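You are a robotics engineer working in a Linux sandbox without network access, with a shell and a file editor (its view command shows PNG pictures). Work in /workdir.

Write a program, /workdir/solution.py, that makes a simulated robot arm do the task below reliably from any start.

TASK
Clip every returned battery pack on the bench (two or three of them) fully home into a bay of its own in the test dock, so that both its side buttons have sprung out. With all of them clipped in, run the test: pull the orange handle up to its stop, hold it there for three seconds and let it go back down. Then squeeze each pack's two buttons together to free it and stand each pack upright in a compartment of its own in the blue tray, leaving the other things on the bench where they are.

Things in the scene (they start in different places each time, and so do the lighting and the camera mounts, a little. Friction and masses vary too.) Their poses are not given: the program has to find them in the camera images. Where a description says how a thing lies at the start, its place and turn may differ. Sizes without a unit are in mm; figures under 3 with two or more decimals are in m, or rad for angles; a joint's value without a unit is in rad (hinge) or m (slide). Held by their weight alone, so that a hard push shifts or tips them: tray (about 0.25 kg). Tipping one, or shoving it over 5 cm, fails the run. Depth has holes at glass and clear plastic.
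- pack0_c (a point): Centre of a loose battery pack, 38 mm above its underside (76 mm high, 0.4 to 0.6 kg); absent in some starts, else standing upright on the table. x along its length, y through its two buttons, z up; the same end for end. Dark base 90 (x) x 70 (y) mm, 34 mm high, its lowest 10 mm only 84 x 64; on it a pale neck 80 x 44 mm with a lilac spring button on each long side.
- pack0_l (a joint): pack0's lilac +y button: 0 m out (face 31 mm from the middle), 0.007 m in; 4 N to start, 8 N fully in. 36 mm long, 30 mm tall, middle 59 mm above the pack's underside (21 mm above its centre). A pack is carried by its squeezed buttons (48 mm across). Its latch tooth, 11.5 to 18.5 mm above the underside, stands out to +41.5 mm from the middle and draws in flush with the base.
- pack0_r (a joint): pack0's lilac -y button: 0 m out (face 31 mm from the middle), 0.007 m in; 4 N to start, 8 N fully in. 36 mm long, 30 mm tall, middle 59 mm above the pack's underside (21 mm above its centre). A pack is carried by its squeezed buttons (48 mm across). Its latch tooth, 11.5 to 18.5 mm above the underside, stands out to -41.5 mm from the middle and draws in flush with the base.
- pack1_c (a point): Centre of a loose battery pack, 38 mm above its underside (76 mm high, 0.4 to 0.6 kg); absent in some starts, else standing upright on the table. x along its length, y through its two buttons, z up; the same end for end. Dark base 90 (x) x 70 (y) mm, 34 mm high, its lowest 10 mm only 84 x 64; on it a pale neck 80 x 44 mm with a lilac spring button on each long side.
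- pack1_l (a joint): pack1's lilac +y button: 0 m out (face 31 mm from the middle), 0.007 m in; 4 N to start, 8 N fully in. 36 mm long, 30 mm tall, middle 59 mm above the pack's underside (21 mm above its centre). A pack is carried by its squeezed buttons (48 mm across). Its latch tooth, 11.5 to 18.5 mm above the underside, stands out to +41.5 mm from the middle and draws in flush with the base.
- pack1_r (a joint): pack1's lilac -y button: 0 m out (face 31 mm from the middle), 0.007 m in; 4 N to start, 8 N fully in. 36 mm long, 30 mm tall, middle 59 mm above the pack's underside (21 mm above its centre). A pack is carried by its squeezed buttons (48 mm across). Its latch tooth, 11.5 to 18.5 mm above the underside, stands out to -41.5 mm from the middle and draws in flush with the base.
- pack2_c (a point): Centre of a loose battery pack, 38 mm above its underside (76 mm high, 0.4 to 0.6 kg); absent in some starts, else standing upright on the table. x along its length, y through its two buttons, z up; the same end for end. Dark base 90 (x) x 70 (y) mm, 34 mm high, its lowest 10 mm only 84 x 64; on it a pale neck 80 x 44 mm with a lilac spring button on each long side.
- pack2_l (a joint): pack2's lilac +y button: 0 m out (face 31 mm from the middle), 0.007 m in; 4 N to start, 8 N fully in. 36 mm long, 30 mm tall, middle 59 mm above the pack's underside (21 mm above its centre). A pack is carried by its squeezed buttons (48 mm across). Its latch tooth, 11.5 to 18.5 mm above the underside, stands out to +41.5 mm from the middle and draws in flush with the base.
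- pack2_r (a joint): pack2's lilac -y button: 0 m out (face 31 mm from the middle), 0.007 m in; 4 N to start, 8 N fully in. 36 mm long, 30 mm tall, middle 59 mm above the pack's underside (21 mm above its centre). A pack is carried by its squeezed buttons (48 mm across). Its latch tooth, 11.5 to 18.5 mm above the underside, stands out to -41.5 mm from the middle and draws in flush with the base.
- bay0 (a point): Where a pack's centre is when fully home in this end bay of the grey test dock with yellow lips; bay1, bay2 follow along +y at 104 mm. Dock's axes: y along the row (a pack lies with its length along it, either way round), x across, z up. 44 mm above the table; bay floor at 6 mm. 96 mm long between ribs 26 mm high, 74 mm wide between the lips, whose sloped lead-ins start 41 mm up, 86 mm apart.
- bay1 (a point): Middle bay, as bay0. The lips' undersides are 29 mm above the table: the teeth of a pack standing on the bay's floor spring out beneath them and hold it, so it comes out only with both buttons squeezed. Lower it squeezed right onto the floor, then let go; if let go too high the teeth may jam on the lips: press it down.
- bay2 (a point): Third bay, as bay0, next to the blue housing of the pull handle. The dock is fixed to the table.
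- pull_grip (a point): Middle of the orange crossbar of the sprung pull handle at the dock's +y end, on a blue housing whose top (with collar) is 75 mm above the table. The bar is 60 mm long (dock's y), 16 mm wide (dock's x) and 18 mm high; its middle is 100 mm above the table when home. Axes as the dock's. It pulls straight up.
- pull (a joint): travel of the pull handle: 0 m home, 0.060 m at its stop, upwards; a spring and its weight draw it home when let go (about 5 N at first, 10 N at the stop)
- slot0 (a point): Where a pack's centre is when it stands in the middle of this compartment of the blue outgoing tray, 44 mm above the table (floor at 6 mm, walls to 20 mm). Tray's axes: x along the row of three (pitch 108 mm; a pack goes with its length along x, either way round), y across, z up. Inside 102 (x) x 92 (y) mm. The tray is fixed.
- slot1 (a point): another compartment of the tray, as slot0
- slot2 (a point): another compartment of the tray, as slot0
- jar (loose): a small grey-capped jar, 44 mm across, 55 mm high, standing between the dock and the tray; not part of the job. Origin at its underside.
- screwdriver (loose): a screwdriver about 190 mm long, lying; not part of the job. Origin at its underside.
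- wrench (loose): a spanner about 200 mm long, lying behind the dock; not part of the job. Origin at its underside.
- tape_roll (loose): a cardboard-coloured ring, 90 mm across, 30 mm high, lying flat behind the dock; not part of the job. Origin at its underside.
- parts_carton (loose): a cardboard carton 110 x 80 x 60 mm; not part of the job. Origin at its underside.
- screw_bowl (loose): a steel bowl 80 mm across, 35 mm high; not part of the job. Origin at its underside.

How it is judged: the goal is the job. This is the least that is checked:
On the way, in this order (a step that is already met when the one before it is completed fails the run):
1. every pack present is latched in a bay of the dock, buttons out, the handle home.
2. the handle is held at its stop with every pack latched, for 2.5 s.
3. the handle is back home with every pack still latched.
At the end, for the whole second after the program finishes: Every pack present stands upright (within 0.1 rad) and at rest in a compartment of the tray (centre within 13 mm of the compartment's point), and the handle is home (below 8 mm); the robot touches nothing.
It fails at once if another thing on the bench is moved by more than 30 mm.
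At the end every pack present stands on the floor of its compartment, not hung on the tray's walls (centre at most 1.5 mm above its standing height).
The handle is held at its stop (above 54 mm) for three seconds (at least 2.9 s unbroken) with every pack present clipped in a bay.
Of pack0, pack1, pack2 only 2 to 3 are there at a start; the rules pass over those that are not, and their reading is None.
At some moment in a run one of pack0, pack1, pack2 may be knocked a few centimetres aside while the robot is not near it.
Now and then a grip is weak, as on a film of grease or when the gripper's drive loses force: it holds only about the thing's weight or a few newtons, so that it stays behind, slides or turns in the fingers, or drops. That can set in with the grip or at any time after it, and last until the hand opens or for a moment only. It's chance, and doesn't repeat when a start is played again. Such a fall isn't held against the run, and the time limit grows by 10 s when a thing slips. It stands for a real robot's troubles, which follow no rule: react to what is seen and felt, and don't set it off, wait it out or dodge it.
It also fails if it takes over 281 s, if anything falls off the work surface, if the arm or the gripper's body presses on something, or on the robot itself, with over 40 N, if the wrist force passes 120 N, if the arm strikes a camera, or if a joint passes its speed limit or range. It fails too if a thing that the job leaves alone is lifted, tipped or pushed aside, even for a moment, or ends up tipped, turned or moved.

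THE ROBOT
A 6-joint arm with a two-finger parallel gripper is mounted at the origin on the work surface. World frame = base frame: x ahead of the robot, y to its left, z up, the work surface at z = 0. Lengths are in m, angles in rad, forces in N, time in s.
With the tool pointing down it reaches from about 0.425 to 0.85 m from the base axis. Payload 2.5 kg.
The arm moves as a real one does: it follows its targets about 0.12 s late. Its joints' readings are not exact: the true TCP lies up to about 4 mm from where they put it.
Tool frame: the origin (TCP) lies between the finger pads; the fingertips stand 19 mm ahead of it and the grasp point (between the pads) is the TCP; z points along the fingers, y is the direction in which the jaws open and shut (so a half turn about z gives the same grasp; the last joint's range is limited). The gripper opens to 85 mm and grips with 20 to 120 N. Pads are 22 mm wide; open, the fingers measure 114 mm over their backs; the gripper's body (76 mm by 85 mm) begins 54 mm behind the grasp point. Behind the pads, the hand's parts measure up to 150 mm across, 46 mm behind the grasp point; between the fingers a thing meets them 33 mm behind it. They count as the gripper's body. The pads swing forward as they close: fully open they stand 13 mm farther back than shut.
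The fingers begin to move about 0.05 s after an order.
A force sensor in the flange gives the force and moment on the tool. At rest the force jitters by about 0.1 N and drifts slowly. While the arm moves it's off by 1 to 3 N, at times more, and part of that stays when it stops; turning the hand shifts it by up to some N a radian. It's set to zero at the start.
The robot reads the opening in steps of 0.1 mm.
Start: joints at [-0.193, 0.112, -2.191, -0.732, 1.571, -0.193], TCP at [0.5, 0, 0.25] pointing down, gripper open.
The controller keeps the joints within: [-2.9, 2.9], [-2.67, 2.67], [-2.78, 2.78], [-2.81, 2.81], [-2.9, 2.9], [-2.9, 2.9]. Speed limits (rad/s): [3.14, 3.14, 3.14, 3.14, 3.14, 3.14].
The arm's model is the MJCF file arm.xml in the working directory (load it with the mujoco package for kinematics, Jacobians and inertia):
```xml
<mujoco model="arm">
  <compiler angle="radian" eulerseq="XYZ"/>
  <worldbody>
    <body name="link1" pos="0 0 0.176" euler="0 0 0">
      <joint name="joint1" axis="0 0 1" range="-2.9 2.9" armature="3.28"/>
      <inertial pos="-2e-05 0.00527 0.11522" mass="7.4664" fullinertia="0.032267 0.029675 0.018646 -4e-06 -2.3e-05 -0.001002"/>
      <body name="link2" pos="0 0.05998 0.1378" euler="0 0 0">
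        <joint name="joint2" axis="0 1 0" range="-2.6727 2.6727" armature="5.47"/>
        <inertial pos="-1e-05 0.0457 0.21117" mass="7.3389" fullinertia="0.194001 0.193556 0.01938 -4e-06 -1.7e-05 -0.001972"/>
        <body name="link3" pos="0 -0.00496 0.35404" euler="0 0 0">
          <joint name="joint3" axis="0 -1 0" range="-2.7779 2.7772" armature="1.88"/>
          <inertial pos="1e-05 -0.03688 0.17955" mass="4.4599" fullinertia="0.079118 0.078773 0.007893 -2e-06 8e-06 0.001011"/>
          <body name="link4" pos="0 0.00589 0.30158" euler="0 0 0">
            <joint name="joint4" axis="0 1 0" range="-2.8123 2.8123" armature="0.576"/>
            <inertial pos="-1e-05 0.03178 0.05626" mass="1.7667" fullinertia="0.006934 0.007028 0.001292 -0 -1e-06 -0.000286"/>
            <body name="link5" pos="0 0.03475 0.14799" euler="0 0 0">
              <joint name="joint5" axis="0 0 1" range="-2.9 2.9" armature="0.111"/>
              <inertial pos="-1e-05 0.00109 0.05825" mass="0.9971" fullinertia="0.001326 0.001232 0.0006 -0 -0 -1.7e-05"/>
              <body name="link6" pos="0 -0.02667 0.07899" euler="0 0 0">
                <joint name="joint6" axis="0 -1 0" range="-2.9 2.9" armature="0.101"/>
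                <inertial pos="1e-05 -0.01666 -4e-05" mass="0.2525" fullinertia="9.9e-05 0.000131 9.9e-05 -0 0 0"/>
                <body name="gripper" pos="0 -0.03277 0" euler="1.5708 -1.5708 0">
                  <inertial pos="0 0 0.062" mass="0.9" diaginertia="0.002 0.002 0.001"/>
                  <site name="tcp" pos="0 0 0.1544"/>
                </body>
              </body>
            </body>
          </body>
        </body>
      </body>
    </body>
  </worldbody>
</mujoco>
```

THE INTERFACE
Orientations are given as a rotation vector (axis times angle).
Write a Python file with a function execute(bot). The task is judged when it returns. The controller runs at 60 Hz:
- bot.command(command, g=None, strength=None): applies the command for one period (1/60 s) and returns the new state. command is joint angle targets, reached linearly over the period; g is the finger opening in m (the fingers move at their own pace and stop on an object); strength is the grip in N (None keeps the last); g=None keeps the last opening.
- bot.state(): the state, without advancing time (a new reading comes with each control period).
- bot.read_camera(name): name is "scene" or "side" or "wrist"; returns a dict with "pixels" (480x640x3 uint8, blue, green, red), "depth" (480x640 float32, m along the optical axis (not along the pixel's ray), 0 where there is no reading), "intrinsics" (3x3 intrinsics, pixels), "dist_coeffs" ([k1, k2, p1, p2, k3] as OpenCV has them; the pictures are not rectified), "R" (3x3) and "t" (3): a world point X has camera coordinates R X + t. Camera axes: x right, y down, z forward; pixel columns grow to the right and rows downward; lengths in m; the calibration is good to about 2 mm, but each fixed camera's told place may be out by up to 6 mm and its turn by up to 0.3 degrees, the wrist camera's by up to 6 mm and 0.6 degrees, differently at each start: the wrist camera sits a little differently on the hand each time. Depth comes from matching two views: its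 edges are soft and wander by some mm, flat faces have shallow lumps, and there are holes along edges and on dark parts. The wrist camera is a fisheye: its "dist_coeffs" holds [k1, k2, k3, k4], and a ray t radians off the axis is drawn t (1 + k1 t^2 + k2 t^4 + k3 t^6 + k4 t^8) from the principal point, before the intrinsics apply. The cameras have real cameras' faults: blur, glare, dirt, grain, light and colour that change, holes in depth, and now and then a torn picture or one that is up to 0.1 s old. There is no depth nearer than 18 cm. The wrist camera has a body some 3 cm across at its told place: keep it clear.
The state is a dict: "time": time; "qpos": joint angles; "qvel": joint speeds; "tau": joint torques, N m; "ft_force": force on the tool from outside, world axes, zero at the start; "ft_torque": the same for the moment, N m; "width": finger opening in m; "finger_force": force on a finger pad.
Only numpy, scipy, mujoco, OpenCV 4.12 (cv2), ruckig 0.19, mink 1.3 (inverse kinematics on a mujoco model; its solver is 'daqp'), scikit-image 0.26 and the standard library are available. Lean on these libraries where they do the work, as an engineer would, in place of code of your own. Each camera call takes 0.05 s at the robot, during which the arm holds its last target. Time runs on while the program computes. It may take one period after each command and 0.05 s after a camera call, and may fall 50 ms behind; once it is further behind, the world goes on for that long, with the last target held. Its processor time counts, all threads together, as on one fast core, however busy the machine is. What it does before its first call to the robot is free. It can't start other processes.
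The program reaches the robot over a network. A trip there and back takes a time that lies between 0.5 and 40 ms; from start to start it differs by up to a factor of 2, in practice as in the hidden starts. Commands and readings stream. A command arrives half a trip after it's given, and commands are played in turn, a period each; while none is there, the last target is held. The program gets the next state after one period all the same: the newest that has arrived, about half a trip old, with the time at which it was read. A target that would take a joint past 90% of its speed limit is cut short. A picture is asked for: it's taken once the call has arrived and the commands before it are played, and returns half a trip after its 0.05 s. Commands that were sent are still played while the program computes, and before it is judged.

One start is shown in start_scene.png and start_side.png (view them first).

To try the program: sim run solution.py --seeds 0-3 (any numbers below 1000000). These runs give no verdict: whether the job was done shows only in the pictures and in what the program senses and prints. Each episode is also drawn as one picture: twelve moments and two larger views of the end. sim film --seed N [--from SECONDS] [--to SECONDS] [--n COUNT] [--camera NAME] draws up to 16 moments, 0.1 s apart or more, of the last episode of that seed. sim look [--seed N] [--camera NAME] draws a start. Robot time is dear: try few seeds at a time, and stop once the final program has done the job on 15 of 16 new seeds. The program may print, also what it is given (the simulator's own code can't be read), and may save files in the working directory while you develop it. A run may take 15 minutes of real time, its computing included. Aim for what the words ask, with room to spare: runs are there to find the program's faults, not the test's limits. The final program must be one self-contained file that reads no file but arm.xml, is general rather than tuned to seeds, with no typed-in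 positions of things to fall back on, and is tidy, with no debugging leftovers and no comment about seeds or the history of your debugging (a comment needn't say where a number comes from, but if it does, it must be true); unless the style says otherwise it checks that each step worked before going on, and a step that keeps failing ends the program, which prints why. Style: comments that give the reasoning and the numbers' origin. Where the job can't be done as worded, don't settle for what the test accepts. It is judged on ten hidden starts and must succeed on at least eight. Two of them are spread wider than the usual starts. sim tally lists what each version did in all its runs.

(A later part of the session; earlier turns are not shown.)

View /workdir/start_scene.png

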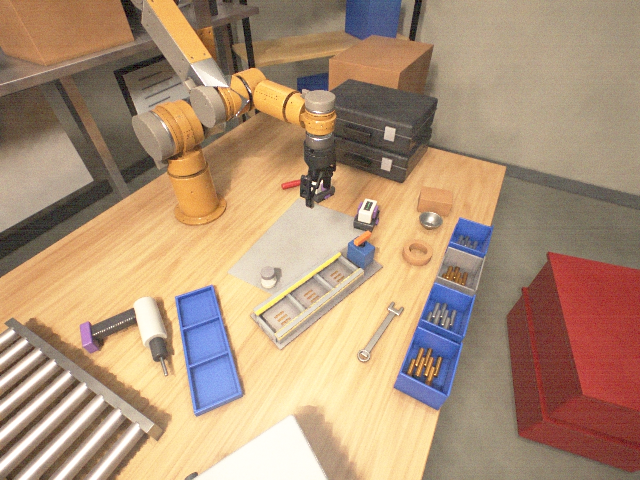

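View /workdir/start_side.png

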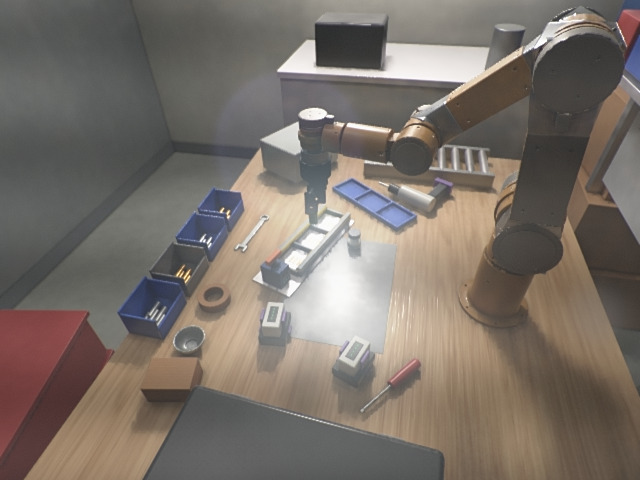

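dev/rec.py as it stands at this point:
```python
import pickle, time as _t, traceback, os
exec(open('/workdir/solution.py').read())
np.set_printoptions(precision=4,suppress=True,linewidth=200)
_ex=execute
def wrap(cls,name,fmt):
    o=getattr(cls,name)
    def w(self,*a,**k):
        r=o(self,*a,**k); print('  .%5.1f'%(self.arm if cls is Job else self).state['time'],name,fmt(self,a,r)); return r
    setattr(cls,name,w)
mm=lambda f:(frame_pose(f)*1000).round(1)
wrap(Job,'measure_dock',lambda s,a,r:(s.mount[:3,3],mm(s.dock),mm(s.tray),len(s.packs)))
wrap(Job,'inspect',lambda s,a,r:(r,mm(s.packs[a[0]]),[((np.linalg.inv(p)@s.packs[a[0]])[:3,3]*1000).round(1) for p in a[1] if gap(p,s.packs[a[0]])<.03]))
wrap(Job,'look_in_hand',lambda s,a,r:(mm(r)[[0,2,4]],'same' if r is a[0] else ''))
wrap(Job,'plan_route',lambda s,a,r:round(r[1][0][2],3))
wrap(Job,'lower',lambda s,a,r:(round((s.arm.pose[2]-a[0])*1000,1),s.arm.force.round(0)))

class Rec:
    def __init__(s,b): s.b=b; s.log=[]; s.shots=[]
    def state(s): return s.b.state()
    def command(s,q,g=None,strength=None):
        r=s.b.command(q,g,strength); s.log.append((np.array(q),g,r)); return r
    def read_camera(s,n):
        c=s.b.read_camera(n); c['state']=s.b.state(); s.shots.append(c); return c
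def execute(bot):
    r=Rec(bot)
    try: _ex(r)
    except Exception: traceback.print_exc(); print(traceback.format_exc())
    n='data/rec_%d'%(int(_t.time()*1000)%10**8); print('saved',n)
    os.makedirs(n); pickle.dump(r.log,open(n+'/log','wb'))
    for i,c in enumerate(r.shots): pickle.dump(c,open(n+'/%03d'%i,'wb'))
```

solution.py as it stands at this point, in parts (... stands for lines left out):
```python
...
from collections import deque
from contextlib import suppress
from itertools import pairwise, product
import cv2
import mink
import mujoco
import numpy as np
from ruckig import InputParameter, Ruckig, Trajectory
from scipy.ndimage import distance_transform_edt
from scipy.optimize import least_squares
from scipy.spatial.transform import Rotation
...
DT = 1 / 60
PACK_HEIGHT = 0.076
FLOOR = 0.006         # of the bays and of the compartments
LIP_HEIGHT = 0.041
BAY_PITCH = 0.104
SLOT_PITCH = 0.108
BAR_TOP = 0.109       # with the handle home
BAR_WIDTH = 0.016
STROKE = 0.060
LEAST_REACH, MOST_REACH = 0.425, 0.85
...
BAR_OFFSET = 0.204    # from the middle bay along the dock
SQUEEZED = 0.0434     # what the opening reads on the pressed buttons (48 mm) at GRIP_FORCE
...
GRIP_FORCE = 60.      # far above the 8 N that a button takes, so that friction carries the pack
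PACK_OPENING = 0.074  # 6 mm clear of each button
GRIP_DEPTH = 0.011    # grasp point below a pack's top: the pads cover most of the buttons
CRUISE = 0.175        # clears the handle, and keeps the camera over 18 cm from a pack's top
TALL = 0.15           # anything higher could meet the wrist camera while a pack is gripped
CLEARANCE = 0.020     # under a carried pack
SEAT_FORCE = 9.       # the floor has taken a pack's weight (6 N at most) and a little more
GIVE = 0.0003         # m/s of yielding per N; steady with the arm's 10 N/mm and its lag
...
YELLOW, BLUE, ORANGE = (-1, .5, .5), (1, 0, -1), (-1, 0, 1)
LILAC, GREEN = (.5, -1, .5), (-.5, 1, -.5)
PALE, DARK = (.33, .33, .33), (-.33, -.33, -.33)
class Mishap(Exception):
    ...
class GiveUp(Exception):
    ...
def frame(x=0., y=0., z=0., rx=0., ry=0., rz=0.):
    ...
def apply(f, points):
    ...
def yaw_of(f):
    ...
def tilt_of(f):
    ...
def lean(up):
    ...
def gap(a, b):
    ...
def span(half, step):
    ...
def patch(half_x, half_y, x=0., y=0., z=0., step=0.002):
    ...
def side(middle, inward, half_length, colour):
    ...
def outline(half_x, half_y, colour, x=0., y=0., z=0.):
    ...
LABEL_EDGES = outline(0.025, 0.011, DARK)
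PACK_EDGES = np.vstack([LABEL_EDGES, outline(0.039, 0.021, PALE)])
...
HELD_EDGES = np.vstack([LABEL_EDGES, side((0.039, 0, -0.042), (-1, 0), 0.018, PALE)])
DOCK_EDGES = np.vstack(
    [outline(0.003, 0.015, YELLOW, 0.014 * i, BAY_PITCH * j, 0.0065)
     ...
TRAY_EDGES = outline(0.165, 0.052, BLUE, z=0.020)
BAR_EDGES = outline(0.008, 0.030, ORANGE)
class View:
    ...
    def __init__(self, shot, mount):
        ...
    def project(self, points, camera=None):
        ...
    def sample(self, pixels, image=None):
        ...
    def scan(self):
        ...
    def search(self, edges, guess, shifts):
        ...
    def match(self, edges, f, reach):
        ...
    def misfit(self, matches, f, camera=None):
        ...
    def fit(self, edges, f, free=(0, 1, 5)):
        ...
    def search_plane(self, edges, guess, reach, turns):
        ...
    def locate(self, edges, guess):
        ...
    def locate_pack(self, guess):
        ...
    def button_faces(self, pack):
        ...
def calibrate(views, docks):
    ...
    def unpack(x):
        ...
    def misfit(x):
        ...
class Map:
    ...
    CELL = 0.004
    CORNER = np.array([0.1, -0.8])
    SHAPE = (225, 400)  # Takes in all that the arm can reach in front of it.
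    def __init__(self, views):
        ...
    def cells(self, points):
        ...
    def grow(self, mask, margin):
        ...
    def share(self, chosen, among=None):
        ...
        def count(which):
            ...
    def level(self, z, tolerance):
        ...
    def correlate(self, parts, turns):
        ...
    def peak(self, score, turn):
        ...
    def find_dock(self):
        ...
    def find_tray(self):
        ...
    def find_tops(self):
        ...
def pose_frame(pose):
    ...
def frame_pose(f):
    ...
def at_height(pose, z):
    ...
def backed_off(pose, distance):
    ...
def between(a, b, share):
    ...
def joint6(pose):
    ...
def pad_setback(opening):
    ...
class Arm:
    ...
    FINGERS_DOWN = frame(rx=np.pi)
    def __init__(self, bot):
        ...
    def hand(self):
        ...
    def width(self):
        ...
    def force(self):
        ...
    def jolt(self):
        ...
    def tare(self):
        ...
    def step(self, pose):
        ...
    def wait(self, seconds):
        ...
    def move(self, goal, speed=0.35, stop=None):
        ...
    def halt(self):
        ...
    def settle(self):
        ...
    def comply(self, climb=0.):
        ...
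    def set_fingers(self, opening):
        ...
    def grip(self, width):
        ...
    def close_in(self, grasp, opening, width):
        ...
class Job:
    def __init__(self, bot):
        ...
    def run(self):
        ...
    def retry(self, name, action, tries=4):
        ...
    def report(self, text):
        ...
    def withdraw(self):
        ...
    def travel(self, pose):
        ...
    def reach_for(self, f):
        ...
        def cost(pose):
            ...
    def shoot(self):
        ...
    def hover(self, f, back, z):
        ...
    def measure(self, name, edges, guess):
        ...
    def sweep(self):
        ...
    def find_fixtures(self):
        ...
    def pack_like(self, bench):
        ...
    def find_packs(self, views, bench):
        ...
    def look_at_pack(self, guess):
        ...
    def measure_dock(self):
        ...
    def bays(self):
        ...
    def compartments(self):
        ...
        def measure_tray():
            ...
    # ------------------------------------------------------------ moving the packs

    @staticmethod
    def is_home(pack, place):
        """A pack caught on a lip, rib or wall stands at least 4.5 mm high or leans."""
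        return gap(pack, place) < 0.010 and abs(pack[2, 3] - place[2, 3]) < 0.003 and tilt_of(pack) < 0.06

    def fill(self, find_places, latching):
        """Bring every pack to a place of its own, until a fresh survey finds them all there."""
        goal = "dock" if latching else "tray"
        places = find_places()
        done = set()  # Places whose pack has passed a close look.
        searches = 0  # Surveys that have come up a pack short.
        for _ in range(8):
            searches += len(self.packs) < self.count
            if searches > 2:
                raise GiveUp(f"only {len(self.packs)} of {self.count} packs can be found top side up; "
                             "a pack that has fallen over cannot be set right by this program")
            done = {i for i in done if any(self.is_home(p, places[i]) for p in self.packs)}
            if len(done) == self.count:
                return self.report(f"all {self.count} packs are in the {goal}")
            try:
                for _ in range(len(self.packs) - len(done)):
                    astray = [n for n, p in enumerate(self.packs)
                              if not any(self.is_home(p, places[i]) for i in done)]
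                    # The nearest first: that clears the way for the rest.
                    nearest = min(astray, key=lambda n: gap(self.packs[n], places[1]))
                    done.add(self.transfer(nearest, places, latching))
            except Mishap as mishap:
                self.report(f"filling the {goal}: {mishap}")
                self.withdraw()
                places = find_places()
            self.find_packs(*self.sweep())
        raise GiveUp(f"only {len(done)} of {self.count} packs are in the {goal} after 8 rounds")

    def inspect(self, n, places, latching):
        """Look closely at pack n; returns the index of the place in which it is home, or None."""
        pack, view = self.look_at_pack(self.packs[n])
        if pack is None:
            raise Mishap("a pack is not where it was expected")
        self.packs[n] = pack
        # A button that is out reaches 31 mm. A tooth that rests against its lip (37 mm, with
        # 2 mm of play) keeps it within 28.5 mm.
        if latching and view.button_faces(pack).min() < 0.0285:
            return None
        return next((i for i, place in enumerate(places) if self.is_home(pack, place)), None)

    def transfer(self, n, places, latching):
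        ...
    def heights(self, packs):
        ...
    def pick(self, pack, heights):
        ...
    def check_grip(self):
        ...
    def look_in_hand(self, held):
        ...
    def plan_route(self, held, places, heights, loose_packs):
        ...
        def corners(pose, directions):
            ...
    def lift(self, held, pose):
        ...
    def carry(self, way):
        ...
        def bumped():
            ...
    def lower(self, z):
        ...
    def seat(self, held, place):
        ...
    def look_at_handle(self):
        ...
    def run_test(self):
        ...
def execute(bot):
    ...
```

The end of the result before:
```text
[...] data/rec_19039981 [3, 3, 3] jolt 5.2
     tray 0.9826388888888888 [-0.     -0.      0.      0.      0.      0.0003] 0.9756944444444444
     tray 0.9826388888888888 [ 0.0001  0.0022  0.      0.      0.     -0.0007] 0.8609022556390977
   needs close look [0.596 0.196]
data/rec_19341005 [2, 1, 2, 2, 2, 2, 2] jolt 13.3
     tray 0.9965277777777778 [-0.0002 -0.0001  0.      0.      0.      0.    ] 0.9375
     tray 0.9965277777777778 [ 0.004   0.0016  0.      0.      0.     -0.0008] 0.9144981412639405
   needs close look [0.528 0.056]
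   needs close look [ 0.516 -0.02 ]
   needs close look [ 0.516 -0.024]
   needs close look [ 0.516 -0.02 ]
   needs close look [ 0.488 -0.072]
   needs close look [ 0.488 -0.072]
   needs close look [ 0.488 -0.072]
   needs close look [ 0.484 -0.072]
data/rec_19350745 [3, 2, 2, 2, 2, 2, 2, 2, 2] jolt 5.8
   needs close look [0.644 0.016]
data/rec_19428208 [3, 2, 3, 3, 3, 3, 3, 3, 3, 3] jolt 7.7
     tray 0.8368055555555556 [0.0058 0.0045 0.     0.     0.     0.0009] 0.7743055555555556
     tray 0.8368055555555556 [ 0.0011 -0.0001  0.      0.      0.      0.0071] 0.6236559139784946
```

```bash
cd /workdir; cat > dev/t8.py <<'E'
exec(open('dev/l.py').read())
def dims(v,E,f):
    pts,pix,n,_=v.match(E,f,3); out={}
    e=E[[np.flatnonzero((E[:,:3]==p).all(1))[0] for p in pts]]
    r=v.misfit((pts,pix,n,0),f); sc=((v.project(apply(f,pts+.001*e[:,3:6]))-v.project(apply(f,pts)))*n).sum(1)
    for ee,x in zip(e,r/sc): out.setdefault((int(ee[3]),int(ee[4])),[]).append(x)
    return {k:(round(float(np.median(x)),1),len(x)) for k,x in out.items()}
for n,m,t in [('18994617',(-0.0024,-0.0045,0.0031),(.476,-.28,-.2)),('18994802',(.004,-.0034,.0032),(.404,-.364,-.63)),('19038156',(-.0006,-.0015,.0048),(.452,-.316,-1.0)),('19428208',(-.0027,-.0025,.0056),(.508,-.34,-.94))]:
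    log,shots=load('data/rec_'+n)
    for s in [s for s in shots if abs(FK(s['state']['qpos'])[2,3]-.22)<.002][::2]:
        v=View(s,frame(*m)); f,sp=v.locate(TRAY_EDGES,frame(t[0],t[1],rz=t[2])); print(n,frame_pose(f),sp,dims(v,TRAY_EDGES,f))
E
python dev/t8.py; cat solution.py | sed -n 330,520p
```

```text
18994617 [ 0.4752 -0.2812  0.      0.      0.     -0.1931] 1.0 {(1, 0): (-0.2, 35), (-1, 0): (-0.4, 35), (0, 1): (-0.2, 109), (0, -1): (-0.1, 109)}
18994802 [ 0.4024 -0.3698  0.      0.      0.     -0.6335] 1.0 {(1, 0): (-0.4, 35), (-1, 0): (-0.5, 35), (0, 1): (-0.3, 109), (0, -1): (-0.2, 109)}
19038156 [ 0.4505 -0.3155  0.      0.      0.     -1.0186] 1.0 {(1, 0): (-0.3, 35), (-1, 0): (-0.2, 35), (0, 1): (-0.2, 109), (0, -1): (-0.2, 109)}
19428208 [ 0.5071 -0.3391  0.      0.      0.     -0.9343] 1.0 {(1, 0): (0.3, 35), (-1, 0): (0.2, 35), (0, 1): (0.1, 109), (0, -1): (0.1, 109)}
19428208 [ 0.507  -0.339   0.      0.      0.     -0.9342] 1.0 {(1, 0): (0.2, 35), (-1, 0): (0.3, 35), (0, 1): (0.1, 109), (0, -1): (0.0, 109)}
19428208 [ 0.5124 -0.342   0.      0.      0.     -0.9341] 0.9375 {(1, 0): (-0.0, 17), (-1, 0): (0.0, 35), (0, 1): (0.1, 109), (0, -1): (0.1, 109)}
19428208 [ 0.5125 -0.342   0.      0.      0.     -0.9341] 0.9409722222222222 {(1, 0): (-0.0, 18), (-1, 0): (-0.0, 35), (0, 1): (0.1, 109), (0, -1): (0.1, 109)}

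class Map:
    """Heights and colours of the bench on a grid, merged from scanned views."""

    CELL = 0.004
    CORNER = np.array([0.1, -0.8])
    SHAPE = (225, 400)  # Takes in all that the arm can reach in front of it.

    def __init__(self, views):
        points = np.vstack([v.points for v in views])
        up = np.concatenate([v.facing_up for v in views])
        blue, _, red = np.vstack([v.colours for v in views]).T
        self.cell_of = np.ravel_multi_index(self.cells(points), self.SHAPE)
        self.z, self.up, self.blue = points[:, 2], up, blue > 1.25 * red + 3
        self.height = np.zeros(self.SHAPE, "f4")
        np.maximum.at(self.height.ravel(), self.cell_of[up], self.z[up])
        self.height = cv2.medianBlur(self.height, 3)

    def cells(self, points):
        index = np.rint((points[..., :2] - self.CORNER) / self.CELL).astype(int)
        return tuple(index[..., i].clip(0, self.SHAPE[i] - 1) for i in (0, 1))

    def grow(self, mask, margin):
        return distance_transform_edt(~mask) * self.CELL <= margin

    def share(self, chosen, among=None):
        """Per cell, the share of the depth points that are `chosen`; 0 where nothing was seen."""
        def count(which):
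            total = np.bincount(self.cell_of, which, np.prod(self.SHAPE))
            return cv2.GaussianBlur(total.reshape(self.SHAPE).astype("f4"), (0, 0), 0.7)
        among = np.ones(len(chosen), bool) if among is None else among
        return count(chosen & among) / (count(among) + 0.05)

    def level(self, z, tolerance):
        return self.share(np.abs(self.z - z) < tolerance)

    def correlate(self, parts, turns):
        """Best score and turn per cell for a template: a list of (points, evidence map)."""
        half = int(max(np.linalg.norm(p, axis=1).max() for p, _ in parts) / self.CELL) + 2
        scores = np.zeros((len(turns), *self.SHAPE), "f4")
        for score, turn in zip(scores, turns):
            for points, evidence in parts:
                kernel = np.zeros((2 * half + 1,) * 2, "f4")
                i, j, _ = (np.rint(apply(frame(rz=turn), points) / self.CELL).astype(int) + half).T
                np.add.at(kernel, (i, j), 1 / len(points) / len(parts))
                score += cv2.filter2D(evidence, -1, kernel, borderType=cv2.BORDER_CONSTANT)
        # Whatever belongs to the job is within reach, or was before a knock.
        radius = np.linalg.norm(np.indices(self.SHAPE).T * self.CELL + self.CORNER, axis=2).T
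        return scores.max(axis=0) * ((radius > LEAST_REACH - 0.1) & (radius < MOST_REACH)), turns[scores.argmax(axis=0)]

    def peak(self, score, turn):
        cell = np.unravel_index(score.argmax(), self.SHAPE)
        return frame(*(self.CORNER + np.array(cell) * self.CELL), rz=turn[cell]), score[cell]

    def find_dock(self):
        lips = np.vstack([patch(0.006, 0.150, x=s * 0.048) for s in (-1, 1)])
        floors = np.vstack([patch(0.030, 0.040, y=i * BAY_PITCH) for i in (-1, 0, 1)])
        ribs = np.vstack([patch(0.030, 0.002, y=(i - 1.5) * BAY_PITCH) for i in range(4)])
        housing = patch(0.030, 0.020, y=BAR_OFFSET)
        parts = [(lips, self.level(0.040, 0.007)), (floors, self.level(FLOOR, 0.007)),
                 (ribs, self.level(0.024, 0.008)), (housing, self.level(0.088, 0.028))]
        return self.peak(*self.correlate(parts, np.radians(np.arange(-180, 180, 4))))

    def find_tray(self):
        walls = np.vstack([patch(0.163, 0.002, y=s * 0.049) for s in (-1, 1)]
                          + [patch(0.002, 0.046, x=(i - 1.5) * SLOT_PITCH) for i in range(4)])
        floors = np.vstack([patch(0.044, 0.038, x=i * SLOT_PITCH) for i in (-1, 0, 1)])
        low_blue = self.share(self.blue & (self.z < 0.028))
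        parts = [(walls, self.level(0.018, 0.007)), (floors, self.level(FLOOR, 0.005)),
                 (patch(0.163, 0.050), low_blue), (outline(0.175, 0.062, BLUE)[:, :3], 1 - low_blue)]
        return self.peak(*self.correlate(parts, np.radians(np.arange(-90, 90, 3))))

    def find_tops(self):
        """Frames of raised faces the size of a pack's top, best first."""
        # 64 mm lies between the carton (60) and a pack's top (76).
        raised = self.share((self.z > 0.064) & (self.z < 0.16), self.up)
        around = outline(0.050, 0.038, PALE)[:, :3]
        parts = [(patch(0.036, 0.018), raised), (around, 1 - self.share(self.z > 0.064, self.up))]
        score, turn = self.correlate(parts, np.radians(np.arange(-90, 90, 10)))
        tops = []
        while (best := self.peak(score, turn))[1] > 0.72:
            tops.append(best[0])
            # Two packs' middles cannot be nearer than their 70 mm width.
            i, j = self.cells(best[0][:3, 3])
            cv2.circle(score, (int(j), int(i)), round(0.06 / self.CELL), 0, -1)
        return tops


# ---------------------------------------------------------------- the arm

# A "pose" of the hand is (x, y, z, lean x, lean y, yaw), the yaw not wrapped so that it says
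# which way round to turn. As a frame, the hand has its z up, like the things it grips.

def pose_frame(pose):
    return frame(*pose[:5]) @ frame(rz=pose[5])


def frame_pose(f):
    rx, ry = lean(f[:3, 2])
    return np.array([*f[:3, 3], rx, ry, yaw_of(frame(rx=-rx, ry=-ry) @ f)])


def at_height(pose, z):
    return np.r_[pose[:2], z, pose[3:]]


def backed_off(pose, distance):
    """The pose moved back along the fingers."""
    return np.r_[apply(pose_frame(pose), np.array([0, 0, distance])), pose[3:]]


def between(a, b, share):
    """Poses on the way from a to b. The way arcs round the base, as a straight one
    could cut inside the arm's least reach."""
    share = np.asarray(share)[..., None]
    pose = a + share * (b - a)
    start, end = complex(*a[:2]), complex(*b[:2])
    place = (abs(start) + share * (abs(end) - abs(start))) * np.exp(
        1j * (np.angle(start) + share * np.angle(end / start)))
    pose[..., :2] = np.concatenate([place.real, place.imag], axis=-1)
    return pose


def joint6(pose):
    """Joint 6 for an upright hand; the tool lies 96 mm beside the arm's plane (arm.xml)."""
    return np.arctan2(pose[1], pose[0]) - np.arcsin(0.096 / np.hypot(*pose[:2])) - pose[5]


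def pad_setback(opening):
    """How far the pads stand back from where they are when shut: 13 mm at the full 85 mm,
    and since they swing on an arc, about as the square of the opening."""
    return 0.013 * (opening / 0.085) ** 2


class Arm:
    """Streams hand poses to the robot and keeps its latest readings."""

    FINGERS_DOWN = frame(rx=np.pi)

    def __init__(self, bot):
        self.bot = bot
        self.kinematics = mink.Configuration(mujoco.MjModel.from_xml_path("arm.xml"))
        self.task = mink.FrameTask("tcp", "site", position_cost=1., orientation_cost=1.)
        self.limits = [mink.ConfigurationLimit(self.kinematics.model)]
        self.state = bot.state()
        self.kinematics.update(np.array(self.state["qpos"]))
        self.reader = mink.Configuration(self.kinematics.model)
        self.pose = frame_pose(self.hand())
        self.opening, self.strength = 0.085, GRIP_FORCE
        self.forces = deque([np.zeros(3)] * 12, maxlen=12)
        self.zero = np.zeros(3)

    def hand(self):
        """The hand's frame by the joints' readings."""
        self.reader.update(np.array(self.state["qpos"]))
        return self.reader.get_transform_frame_to_world("tcp", "site").as_matrix() @ self.FINGERS_DOWN

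    @property
    def width(self):
        return self.state["width"]

    @property
    def force(self):
        """Outside force on the hand since the last tare, averaged over three readings."""
        return np.mean(list(self.forces)[-3:], axis=0) - self.zero

    @property
    def jolt(self):
        """The force's change over the last 0.15 s: blind to the drift of a turning hand."""
        forces = np.array(self.forces)
        return np.linalg.norm(forces[-3:].mean(axis=0) - forces[:3].mean(axis=0))

    def tare(self):
        """Zero the force at rest: every move leaves an error of some N behind."""
        self.wait(0.3)
        self.zero = np.mean(self.forces, axis=0)

    def step(self, pose):
        self.pose = np.array(pose)
        self.task.set_target(mink.SE3.from_matrix(pose_frame(pose) @ self.FINGERS_DOWN))
        for _ in range(2):
            velocity = mink.solve_ik(self.kinematics, [self.task], DT, "daqp", limits=self.limits)
            self.kinematics.integrate_inplace(velocity, DT)
        self.state = self.bot.command(self.kinematics.q, self.opening, self.strength)
        self.forces.append(np.array(self.state["ft_force"]))

    def wait(self, seconds):
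        for _ in range(round(seconds / DT)):
            self.step(self.pose)

    def move(self, goal, speed=0.35, stop=None):
```

```bash
cd /workdir; python - <<'E'
exec(open('dev/ed.py').read())
block("    def fill(","    def inspect(",'''    def fill(self, find_places, latching):
        """Bring every pack to a place of its own, until a fresh survey finds them all there."""
        goal = "dock" if latching else "tray"
        checked = set()  # Places whose pack has passed a close look.
        short_surveys = 0

        def astray():
            return [n for n, pack in enumerate(self.packs)
                    if not any(self.is_home(pack, places[i]) for i in checked)]

        for _ in range(8):
            places = find_places()
            checked = {i for i in checked if any(self.is_home(pack, places[i]) for pack in self.packs)}
            try:
                while waiting := astray():
                    # The nearest first: that clears the way for the rest.
                    nearest = min(waiting, key=lambda n: gap(self.packs[n], places[1]))
                    checked.add(self.transfer(nearest, places, latching))
            except Mishap as mishap:
                self.report(f"filling the {goal}: {mishap}")
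                self.withdraw()

            self.find_packs(*self.sweep())
            if len(self.packs) == self.count and not astray():
                self.report(f"all {self.count} packs are in the {goal}")
                return
            short_surveys += len(self.packs) < self.count
            if short_surveys > 2:
                raise GiveUp(f"only {len(self.packs)} of {self.count} packs can be found top side up, "
                             "and this program cannot set a fallen pack upright")
        raise GiveUp(f"{len(astray())} of the packs would not go into the {goal} in 8 rounds")

''')
rep("""        return scores.max(axis=0) * ((radius > LEAST_REACH - 0.1) & (radius < MOST_REACH)), turns[scores.argmax(axis=0)]
""","""        in_reach = (radius > LEAST_REACH - 0.1) & (radius < MOST_REACH)
        return scores.max(axis=0) * in_reach, turns[scores.argmax(axis=0)]
""")
rep("self.opening, self.strength = 0.085, GRIP_FORCE","self.opening = 0.085")
rep("self.opening, self.strength)","self.opening, GRIP_FORCE)")
save()
s=open('dev/rec.py').read()
s=s.replace("def execute(bot):",'''ob=Job.bays
def bays(self):
    e=[frame(x=.005),frame(y=.004),frame(x=-.005,y=-.003)]
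    return [b@x for b,x in zip(ob(self),e)]
Job.bays=bays
ot=Job.run_test; drop={'at':None,'n':0}
def run_test(self):
    drop['n']+=1
    if drop['n']==1: drop['at']=self.arm.state['time']+9.5
    if drop['n']==2: drop['at']=self.arm.state['time']+6.3
    return ot(self)
Job.run_test=run_test
ocm=Rec.command
def command(s,q,g=None,strength=None):
    t=s.b.state()['time']
    if drop['at'] and t>drop['at']:
        if t<drop['at']+.3 and g==0: g=.022
        else: drop['at']=None
    return ocm(s,q,g,strength)
Rec.command=command
def execute(bot):''')
open('dev/fault.py','w').write(s)
E
time sim run dev/fault.py --seeds 6,9 | sed 's/array//g'
```

```text
seed 6: ran (210.02 s, 13.97 s of it while the program computed)
  peaks (forces smoothed over 0.04 s; joint_speed as a share of its limit): {'wrist_N': 52.32, 'joint_speed': 0.62}
  printed:
      . 17.5 measure_dock (([-0.0026, -0.0023,  0.0056]), ([666.7, -65.3,   0. ,   0. ,   0. , 115. ]), ([ 508. , -340. ,    0. ,    0. ,    0. , -942.5]), 3)
      . 20.1 inspect (None, ([518.6, -17.4,  76. ,   1.7,  -1.9, 209.8]), [])
      . 23.9 plan_route 0.127
      . 25.5 look_in_hand (([-0.8, 11.8,  0. ]), '')
      . 28.6 look_in_hand (([-0.8, 11.7,  0. ]), '')
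      . 30.1 lower (np.float64(21.8), ([-33.,   3.,  36.]))
      . 30.4 look_in_hand (([-0.8, 11.7,  0. ]), '')
    [ 30.4 s] the pack stopped 22 mm short
      . 31.8 lower (np.float64(21.6), ([-39.,   0.,  40.]))
      . 32.1 look_in_hand (([-0.8, 11.7,  0. ]), '')
    [ 32.1 s] the pack stopped 22 mm short
      . 33.6 lower (np.float64(21.6), ([-36.,   3.,  38.]))
      . 33.9 look_in_hand (([-0.8, 11.6,  0. ]), '')
    [ 33.9 s] the pack stopped 22 mm short
      . 36.9 inspect (None, ([ 655.3,   29.7,  103.6,    1.5,    8.4, 1683.3]), [([-3.4,  3.5, 21.6])])
    [ 36.9 s] filling the dock: the pack did not go home
      . 46.1 inspect (None, ([  655.4,    29.7,   103.7,     1.6,     7.5, -1457.9]), [([-3.4,  3.3, 21.7])])
      . 49.9 plan_route 0.127
      . 51.2 look_in_hand (([ 0.8, 12.7,  0. ]), '')
      . 52.0 look_in_hand (([ 0.9, 12.7,  0. ]), '')
      . 53.5 lower (np.float64(21.8), ([-33.,   1.,  36.]))
      . 53.8 look_in_hand (([ 0.9, 12.8,  0. ]), '')
    [ 53.8 s] the pack stopped 22 mm short
      . 55.2 lower (np.float64(21.7), ([-34.,  -0.,  37.]))
      . 55.5 look_in_hand (([ 0.8, 12.6,  0. ]), '')
    [ 55.5 s] the pack stopped 21 mm short
      . 57.0 lower (np.float64(21.4), ([-41.,   2.,  41.]))
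      . 57.3 look_in_hand (([ 0.8, 12.6,  0. ]), '')
    [ 57.3 s] the pack stopped 21 mm short
      . 60.4 inspect (None, ([ 655.3,   29.2,  103.7,    2. ,    7.4, 1682.7]), [([-3.8,  3.5, 21.7])])
    [ 60.4 s] filling the dock: the pack did not go home
      . 69.7 inspect (None, ([  655.4,    29.1,   103.7,     3.1,     8.1, -1458.5]), [([-3.9,  3.4, 21.7])])
      . 73.5 plan_route 0.127
      . 74.8 look_in_hand (([ 0.8, 12.6,  0. ]), '')
      . 75.6 look_in_hand (([ 0.9, 12.6,  0. ]), '')
      . 76.9 lower (np.float64(27.1), ([-40.,  -0.,  42.]))
      . 77.2 look_in_hand (([0.8, 7. , 0. ]), '')
    [ 77.2 s] the pack stopped 22 mm short
      . 78.7 lower (np.float64(21.4), ([-35.,   1.,  36.]))
      . 79.0 look_in_hand (([0.9, 7.2, 0. ]), '')
    [ 79.0 s] the pack stopped 22 mm short
      . 80.5 lower (np.float64(21.5), ([-39.,   2.,  41.]))
      . 80.8 look_in_hand (([0.8, 7. , 0. ]), '')
    [ 80.8 s] the pack stopped 21 mm short
      . 83.8 inspect (None, ([ 655.4,   29.4,  103.6,    0.6,    7.8, 1682.7]), [([-3.6,  3.4, 21.6])])
    [ 83.8 s] filling the dock: the pack did not go home
      . 93.1 inspect (None, ([  655.5,    29.3,   103.6,    -0.7,     9.3, -1456.5]), [([-3.8,  3.3, 21.6])])
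      . 96.9 plan_route 0.127
      . 98.2 look_in_hand (([ 1. , 12.8,  0. ]), '')
      . 99.0 look_in_hand (([ 1. , 12.7,  0. ]), '')
      .100.5 lower (np.float64(21.7), ([-37.,   1.,  39.]))
      .100.8 look_in_hand (([ 0.9, 12.7,  0. ]), '')
    [100.8 s] the pack stopped 22 mm short
      .102.3 lower (np.float64(21.6), ([-35.,   0.,  37.]))
      .102.6 look_in_hand (([ 0.9, 12.8,  0. ]), '')
    [102.6 s] the pack stopped 22 mm short
      .104.1 lower (np.float64(21.5), ([-42.,   3.,  42.]))
      .104.4 look_in_hand (([ 0.9, 12.7,  0. ]), '')
    [104.4 s] the pack stopped 22 mm short
      .107.4 inspect (None, ([ 655.3,   29.2,  103.7,    1. ,    8. , 1683. ]), [([-3.8,  3.5, 21.7])])
    [107.4 s] filling the dock: the pack did not go home
      .116.6 inspect (None, ([  655.4,    29.1,   103.7,     0.3,     8.2, -1456.9]), [([-3.9,  3.4, 21.7])])
      .120.4 plan_route 0.127
      .121.7 look_in_hand (([ 0.9, 12.7,  0. ]), '')
      .122.5 look_in_hand (([ 0.9, 12.6,  0. ]), '')
      .124.0 lower (np.float64(21.7), ([-34.,   0.,  34.]))
      .124.3 look_in_hand (([ 0.9, 12.7,  0. ]), '')
    [124.3 s] the pack stopped 22 mm short
      .125.8 lower (np.float64(21.6), ([-36.,  -0.,  38.]))
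      .126.1 look_in_hand (([ 0.8, 12.6,  0. ]), '')
    [126.1 s] the pack stopped 21 mm short
      .127.5 lower (np.float64(21.4), ([-42.,   2.,  42.]))
      .127.8 look_in_hand (([ 0.9, 12.7,  0. ]), '')
    [127.8 s] the pack stopped 22 mm short
      .130.9 inspect (None, ([ 655.3,   29.3,  103.7,   -0.1,    7.9, 1682.1]), [([-3.7,  3.5, 21.7])])
    [130.9 s] filling the dock: the pack did not go home
      .140.3 inspect (None, ([  655.4,    29.3,   103.7,     0.4,     7.9, -1456.9]), [([-3.8,  3.4, 21.7])])
      .144.1 plan_route 0.127
      .145.4 look_in_hand (([ 0.9, 12.8,  0. ]), '')
      .146.2 look_in_hand (([ 0.9, 12.7,  0. ]), '')
      .147.7 lower (np.float64(21.8), ([-34.,   1.,  34.]))
      .148.0 look_in_hand (([ 0.9, 12.8,  0. ]), '')
    [148.0 s] the pack stopped 22 mm short
      .149.4 lower (np.float64(21.6), ([-35.,  -0.,  36.]))
      .149.7 look_in_hand (([ 0.9, 12.8,  0. ]), '')
    [149.7 s] the pack stopped 22 mm short
      .151.2 lower (np.float64(21.6), ([-38.,   3.,  39.]))
      .151.5 look_in_hand (([ 0.8, 12.6,  0. ]), '')
    [151.5 s] the pack stopped 21 mm short
      .154.5 inspect (None, ([ 655.3,   29.3,  103.7,    1.8,    7.8, 1683.2]), [([-3.8,  3.5, 21.7])])
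    [154.5 s] filling the dock: the pack did not go home
      .163.9 inspect (None, ([  655.4,    29.1,   103.6,     1.3,    10. , -1456.9]), [([-3.9,  3.4, 21.6])])
      .167.7 plan_route 0.127
      .168.9 look_in_hand (([ 0.9, 12.7,  0. ]), '')
      .169.8 look_in_hand (([ 0.9, 12.8,  0. ]), '')
      .171.3 lower (np.float64(21.9), ([-21.,   1.,  23.]))
      .171.6 look_in_hand (([ 1. , 13.2,  0. ]), '')
    [171.6 s] the pack stopped 22 mm short
      .173.1 lower (np.float64(21.0), ([-23.,  -0.,  24.]))
      .173.4 look_in_hand (([ 1.3, 14.4,  0. ]), '')
    [173.4 s] the pack stopped 21 mm short
      .174.9 lower (np.float64(21.3), ([-22.,   1.,  24.]))
      .175.2 look_in_hand (([ 1.7, 15.3,  0. ]), '')
    [175.2 s] the pack stopped 21 mm short
      .178.2 inspect (None, ([ 655.1,   29.5,  103.8,   -3.4,    7.5, 1684.4]), [([-3.5,  3.6, 21.8])])
    [178.2 s] filling the dock: the pack did not go home
      .187.4 inspect (None, ([  655.4,    29.4,   103.8,    -1.3,     2.5, -1454.6]), [([-3.7,  3.4, 21.8])])
      .191.2 plan_route 0.127
      .192.5 look_in_hand (([ 0.8, 12.5,  0. ]), '')
      .193.3 look_in_hand (([ 0.8, 12.6,  0. ]), '')
      .194.8 lower (np.float64(21.7), ([-37.,   1.,  39.]))
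      .195.1 look_in_hand (([ 0.7, 12.5,  0. ]), '')
    [195.1 s] the pack stopped 22 mm short
      .196.5 lower (np.float64(21.3), ([-34.,   1.,  36.]))
      .196.8 look_in_hand (([ 0.9, 12.7,  0. ]), '')
    [196.8 s] the pack stopped 22 mm short
      .198.3 lower (np.float64(21.5), ([-40.,   2.,  38.]))
      .198.6 look_in_hand (([ 0.9, 12.7,  0. ]), '')
    [198.6 s] the pack stopped 22 mm short
      .201.6 inspect (None, ([ 655.2,   29.2,  103.7,    0.3,    7.2, 1684. ]), [([-3.8,  3.5, 21.7])])
    [201.6 s] filling the dock: the pack did not go home
    Stopped: 3 of the packs would not go into the dock in 8 rounds.
    saved data/rec_19880343
seed 9: ran (227.35 s, 17.44 s of it while the program computed)
  peaks (forces smoothed over 0.04 s; joint_speed as a share of its limit): {'wrist_N': 53.14, 'joint_speed': 0.64}
  printed:
      . 17.3 measure_dock (([-0.0021, -0.0022,  0.004 ]), ([648.4, -31.1,   0. ,   0. ,   0. , 231.4]), ([ 452. , -352. ,    0. ,    0. ,    0. , -837.8]), 3)
      . 19.4 inspect (None, ([  453.9,   -20. ,    76.1,     0.4,    -1.3, -1681.9]), [])
      . 23.2 plan_route 0.127
      . 24.8 look_in_hand (([ 0.6, 10.9,  0. ]), '')
      . 26.9 look_in_hand (([ 0.6, 10.9,  0. ]), '')
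      . 29.8 lower (np.float64(0.8), ([-2.,  1., 13.]))
      . 32.8 inspect (1, ([ 646. ,  -32.4,   82.4,   -3. ,   -2.5, 1801.9]), [([-0.7, -1.4,  0.4])])
      . 35.5 inspect (None, ([ 449.5,  293.5,   76.4,    5.3,   -2.4, -456.3]), [])
      . 39.3 plan_route 0.127
      . 40.9 look_in_hand (([ 1.2, 10.9,  0. ]), '')
      . 44.2 look_in_hand (([ 1.2, 10.9,  0. ]), '')
      . 45.7 lower (np.float64(21.3), ([-35.,  -1.,  38.]))
      . 46.0 look_in_hand (([ 1.2, 10.9,  0. ]), '')
    [ 46.0 s] the pack stopped 21 mm short
      . 47.4 lower (np.float64(21.0), ([-36.,  -2.,  41.]))
      . 47.7 look_in_hand (([ 1.2, 10.9,  0. ]), '')
    [ 47.7 s] the pack stopped 21 mm short
      . 49.2 lower (np.float64(20.9), ([-36.,  -1.,  38.]))
      . 49.5 look_in_hand (([ 1.2, 10.9,  0. ]), '')
    [ 49.5 s] the pack stopped 21 mm short
      . 52.5 inspect (None, ([ 626.1,   61.5,  103.9,   -0.9,    5.3, 1797.3]), [([-3.7,  3.4, 21.9])])
    [ 52.5 s] filling the dock: the pack did not go home
      . 61.3 inspect (None, ([  626.3,    62.1,   103.9,    -0.3,     6.4, -1342.4]), [([-3.3,  3.2, 21.9])])
      . 65.0 plan_route 0.168
      . 66.7 look_in_hand (([-0.1, 12. ,  0. ]), '')
      . 67.7 look_in_hand (([-0.1, 11.9,  0. ]), '')
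      . 69.8 lower (np.float64(21.2), ([-36.,  -1.,  38.]))
      . 70.6 look_in_hand (([-0., 12.,  0.]), '')
    [ 70.6 s] the pack stopped 21 mm short
      . 72.1 lower (np.float64(21.1), ([-39.,  -1.,  40.]))
      . 72.4 look_in_hand (([ 0. , 12.2,  0. ]), '')
    [ 72.4 s] the pack stopped 21 mm short
      . 74.0 lower (np.float64(21.2), ([-36.,  -1.,  38.]))
      . 74.3 look_in_hand (([-0.1, 11.9,  0. ]), '')
    [ 74.3 s] the pack stopped 21 mm short
      . 77.4 inspect (None, ([  624.7,    68.5,   104. ,     0.3,     9.3, -1336.9]), [([ 3.4,  3.2, 22. ])])
    [ 77.4 s] filling the dock: the pack did not go home
      . 86.4 inspect (None, ([  624.8,    68.4,   104. ,     2.1,     6.5, -1342.2]), [([ 3.2,  3.1, 22. ])])
      . 90.2 plan_route 0.127
      . 91.4 look_in_hand (([ 0., 12.,  0.]), '')
      . 92.4 look_in_hand (([-0. , 11.9,  0. ]), '')
      . 93.8 lower (np.float64(21.2), ([-35.,  -1.,  39.]))
      . 94.2 look_in_hand (([-0.1, 11.9,  0. ]), '')
    [ 94.2 s] the pack stopped 21 mm short
      . 95.7 lower (np.float64(21.0), ([-38.,  -0.,  41.]))
      . 96.0 look_in_hand (([ 0. , 12.2,  0. ]), '')
    [ 96.0 s] the pack stopped 21 mm short
      . 97.5 lower (np.float64(21.2), ([-36.,  -2.,  39.]))
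      . 97.8 look_in_hand (([-0.1, 11.9,  0. ]), '')
    [ 97.8 s] the pack stopped 21 mm short
      .100.9 inspect (None, ([  624.7,    68.5,   104. ,     2.2,     8.1, -1336.7]), [([ 3.4,  3.2, 22. ])])
    [100.9 s] filling the dock: the pack did not go home
      .110.0 inspect (None, ([  624.8,    68.4,   104. ,     1.6,     8.6, -1340.9]), [([ 3.2,  3.1, 22. ])])
      .113.8 plan_route 0.127
      .115.1 look_in_hand (([-0.1, 11.9,  0. ]), '')
      .116.0 look_in_hand (([-0., 12.,  0.]), '')
      .117.5 lower (np.float64(21.3), ([-35.,  -1.,  38.]))
      .117.8 look_in_hand (([-0.1, 12. ,  0. ]), '')
    [117.8 s] the pack stopped 21 mm short
      .119.3 lower (np.float64(21.1), ([-38.,   0.,  42.]))
      .119.6 look_in_hand (([-0.1, 12. ,  0. ]), '')
    [119.6 s] the pack stopped 21 mm short
      .121.2 lower (np.float64(21.0), ([-34.,  -0.,  38.]))
      .121.5 look_in_hand (([-0.1, 12. ,  0. ]), '')
    [121.5 s] the pack stopped 21 mm short
      .124.6 inspect (None, ([  624.7,    68.4,   104. ,     1.6,     9.1, -1336.3]), [([ 3.3,  3.2, 22. ])])
    [124.6 s] filling the dock: the pack did not go home
      .133.7 inspect (None, ([  624.8,    68.3,   103.9,     1.9,     6.8, -1341.8]), [([ 3.1,  3.1, 21.9])])
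      .137.4 plan_route 0.127
      .138.7 look_in_hand (([-0., 12.,  0.]), '')
      .139.7 look_in_hand (([-0.1, 11.8,  0. ]), '')
      .141.2 lower (np.float64(21.1), ([-35.,  -1.,  36.]))
      .141.4 look_in_hand (([-0., 12.,  0.]), '')
    [141.4 s] the pack stopped 21 mm short
      .143.0 lower (np.float64(21.1), ([-41.,   0.,  42.]))
      .143.3 look_in_hand (([ 0. , 12.2,  0. ]), '')
    [143.3 s] the pack stopped 21 mm short
      .144.8 lower (np.float64(21.2), ([-36.,  -1.,  39.]))
      .145.2 look_in_hand (([-0.1, 11.8,  0. ]), '')
    [145.2 s] the pack stopped 21 mm short
      .148.3 inspect (None, ([  624.7,    68.5,   104. ,     0.8,     8.8, -1337.3]), [([ 3.4,  3.2, 22. ])])
    [148.3 s] filling the dock: the pack did not go home
      .157.4 inspect (None, ([  624.8,    68.4,   104. ,     2. ,     6.5, -1342.2]), [([ 3.2,  3.1, 22. ])])
      .161.1 plan_route 0.127
      .162.4 look_in_hand (([-0., 12.,  0.]), '')
      .163.3 look_in_hand (([-0.1, 11.7,  0. ]), '')
      .164.8 lower (np.float64(21.1), ([-35.,  -1.,  38.]))
      .165.1 look_in_hand (([-0., 12.,  0.]), '')
    [165.1 s] the pack stopped 21 mm short
      .166.6 lower (np.float64(21.1), ([-39.,   0.,  41.]))
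      .166.9 look_in_hand (([ 0. , 12.1,  0. ]), '')
    [166.9 s] the pack stopped 21 mm short
      .168.5 lower (np.float64(21.2), ([-36.,  -2.,  39.]))
      .168.8 look_in_hand (([-0. , 11.9,  0. ]), '')
    [168.8 s] the pack stopped 21 mm short
      .171.9 inspect (None, ([  624.7,    68.5,   104. ,     2.3,     8.7, -1337.3]), [([ 3.3,  3.2, 22. ])])
    [171.9 s] filling the dock: the pack did not go home
      .181.0 inspect (None, ([  624.8,    68.4,   104. ,     1.8,     6.7, -1341.9]), [([ 3.2,  3.1, 22. ])])
      .184.8 plan_route 0.127
      .186.0 look_in_hand (([-0.1, 11.8,  0. ]), '')
      .187.0 look_in_hand (([-0.1, 11.8,  0. ]), '')
      .188.4 lower (np.float64(21.2), ([-34.,  -1.,  38.]))
      .188.8 look_in_hand (([-0.2, 11.7,  0. ]), '')
    [188.8 s] the pack stopped 21 mm short
      .190.3 lower (np.float64(20.9), ([-43.,  -1.,  44.]))
      .190.6 look_in_hand (([-0. , 12.1,  0. ]), '')
    [190.6 s] the pack stopped 21 mm short
      .192.2 lower (np.float64(21.2), ([-37.,  -2.,  38.]))
      .192.4 look_in_hand (([-0.2, 11.8,  0. ]), '')
    [192.4 s] the pack stopped 21 mm short
      .195.6 inspect (None, ([  624.7,    68.5,   104. ,     2.4,     7.7, -1337.4]), [([ 3.3,  3.2, 22. ])])
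    [195.6 s] filling the dock: the pack did not go home
      .204.7 inspect (None, ([  624.8,    68.4,   104. ,     2.6,     7.7, -1342.7]), [([ 3.2,  3.1, 22. ])])
      .208.5 plan_route 0.127
      .209.7 look_in_hand (([-0.1, 11.8,  0. ]), '')
      .210.7 look_in_hand (([-0.1, 11.8,  0. ]), '')
      .212.2 lower (np.float64(21.2), ([-35.,  -1.,  38.]))
      .212.5 look_in_hand (([-0., 12.,  0.]), '')
    [212.5 s] the pack stopped 21 mm short
      .214.0 lower (np.float64(21.1), ([-39.,  -0.,  40.]))
      .214.3 look_in_hand (([-0.1, 12. ,  0. ]), '')
    [214.3 s] the pack stopped 21 mm short
      .215.8 lower (np.float64(21.1), ([-36.,  -1.,  38.]))
      .216.1 look_in_hand (([-0.1, 11.8,  0. ]), '')
    [216.1 s] the pack stopped 21 mm short
      .219.3 inspect (None, ([  624.7,    68.4,   104. ,     2.1,     8.4, -1336.4]), [([ 3.3,  3.2, 22. ])])
    [219.3 s] filling the dock: the pack did not go home
    Stopped: 2 of the packs would not go into the dock in 8 rounds.
    saved data/rec_19909757
seed 6 drawn, picture: /workdir/pics/film_16_6.png
seed 9 drawn, picture: /workdir/pics/film_16_9.png
2 run

real	4m15.951s
user	0m0.011s
sys	0m0.021s
```

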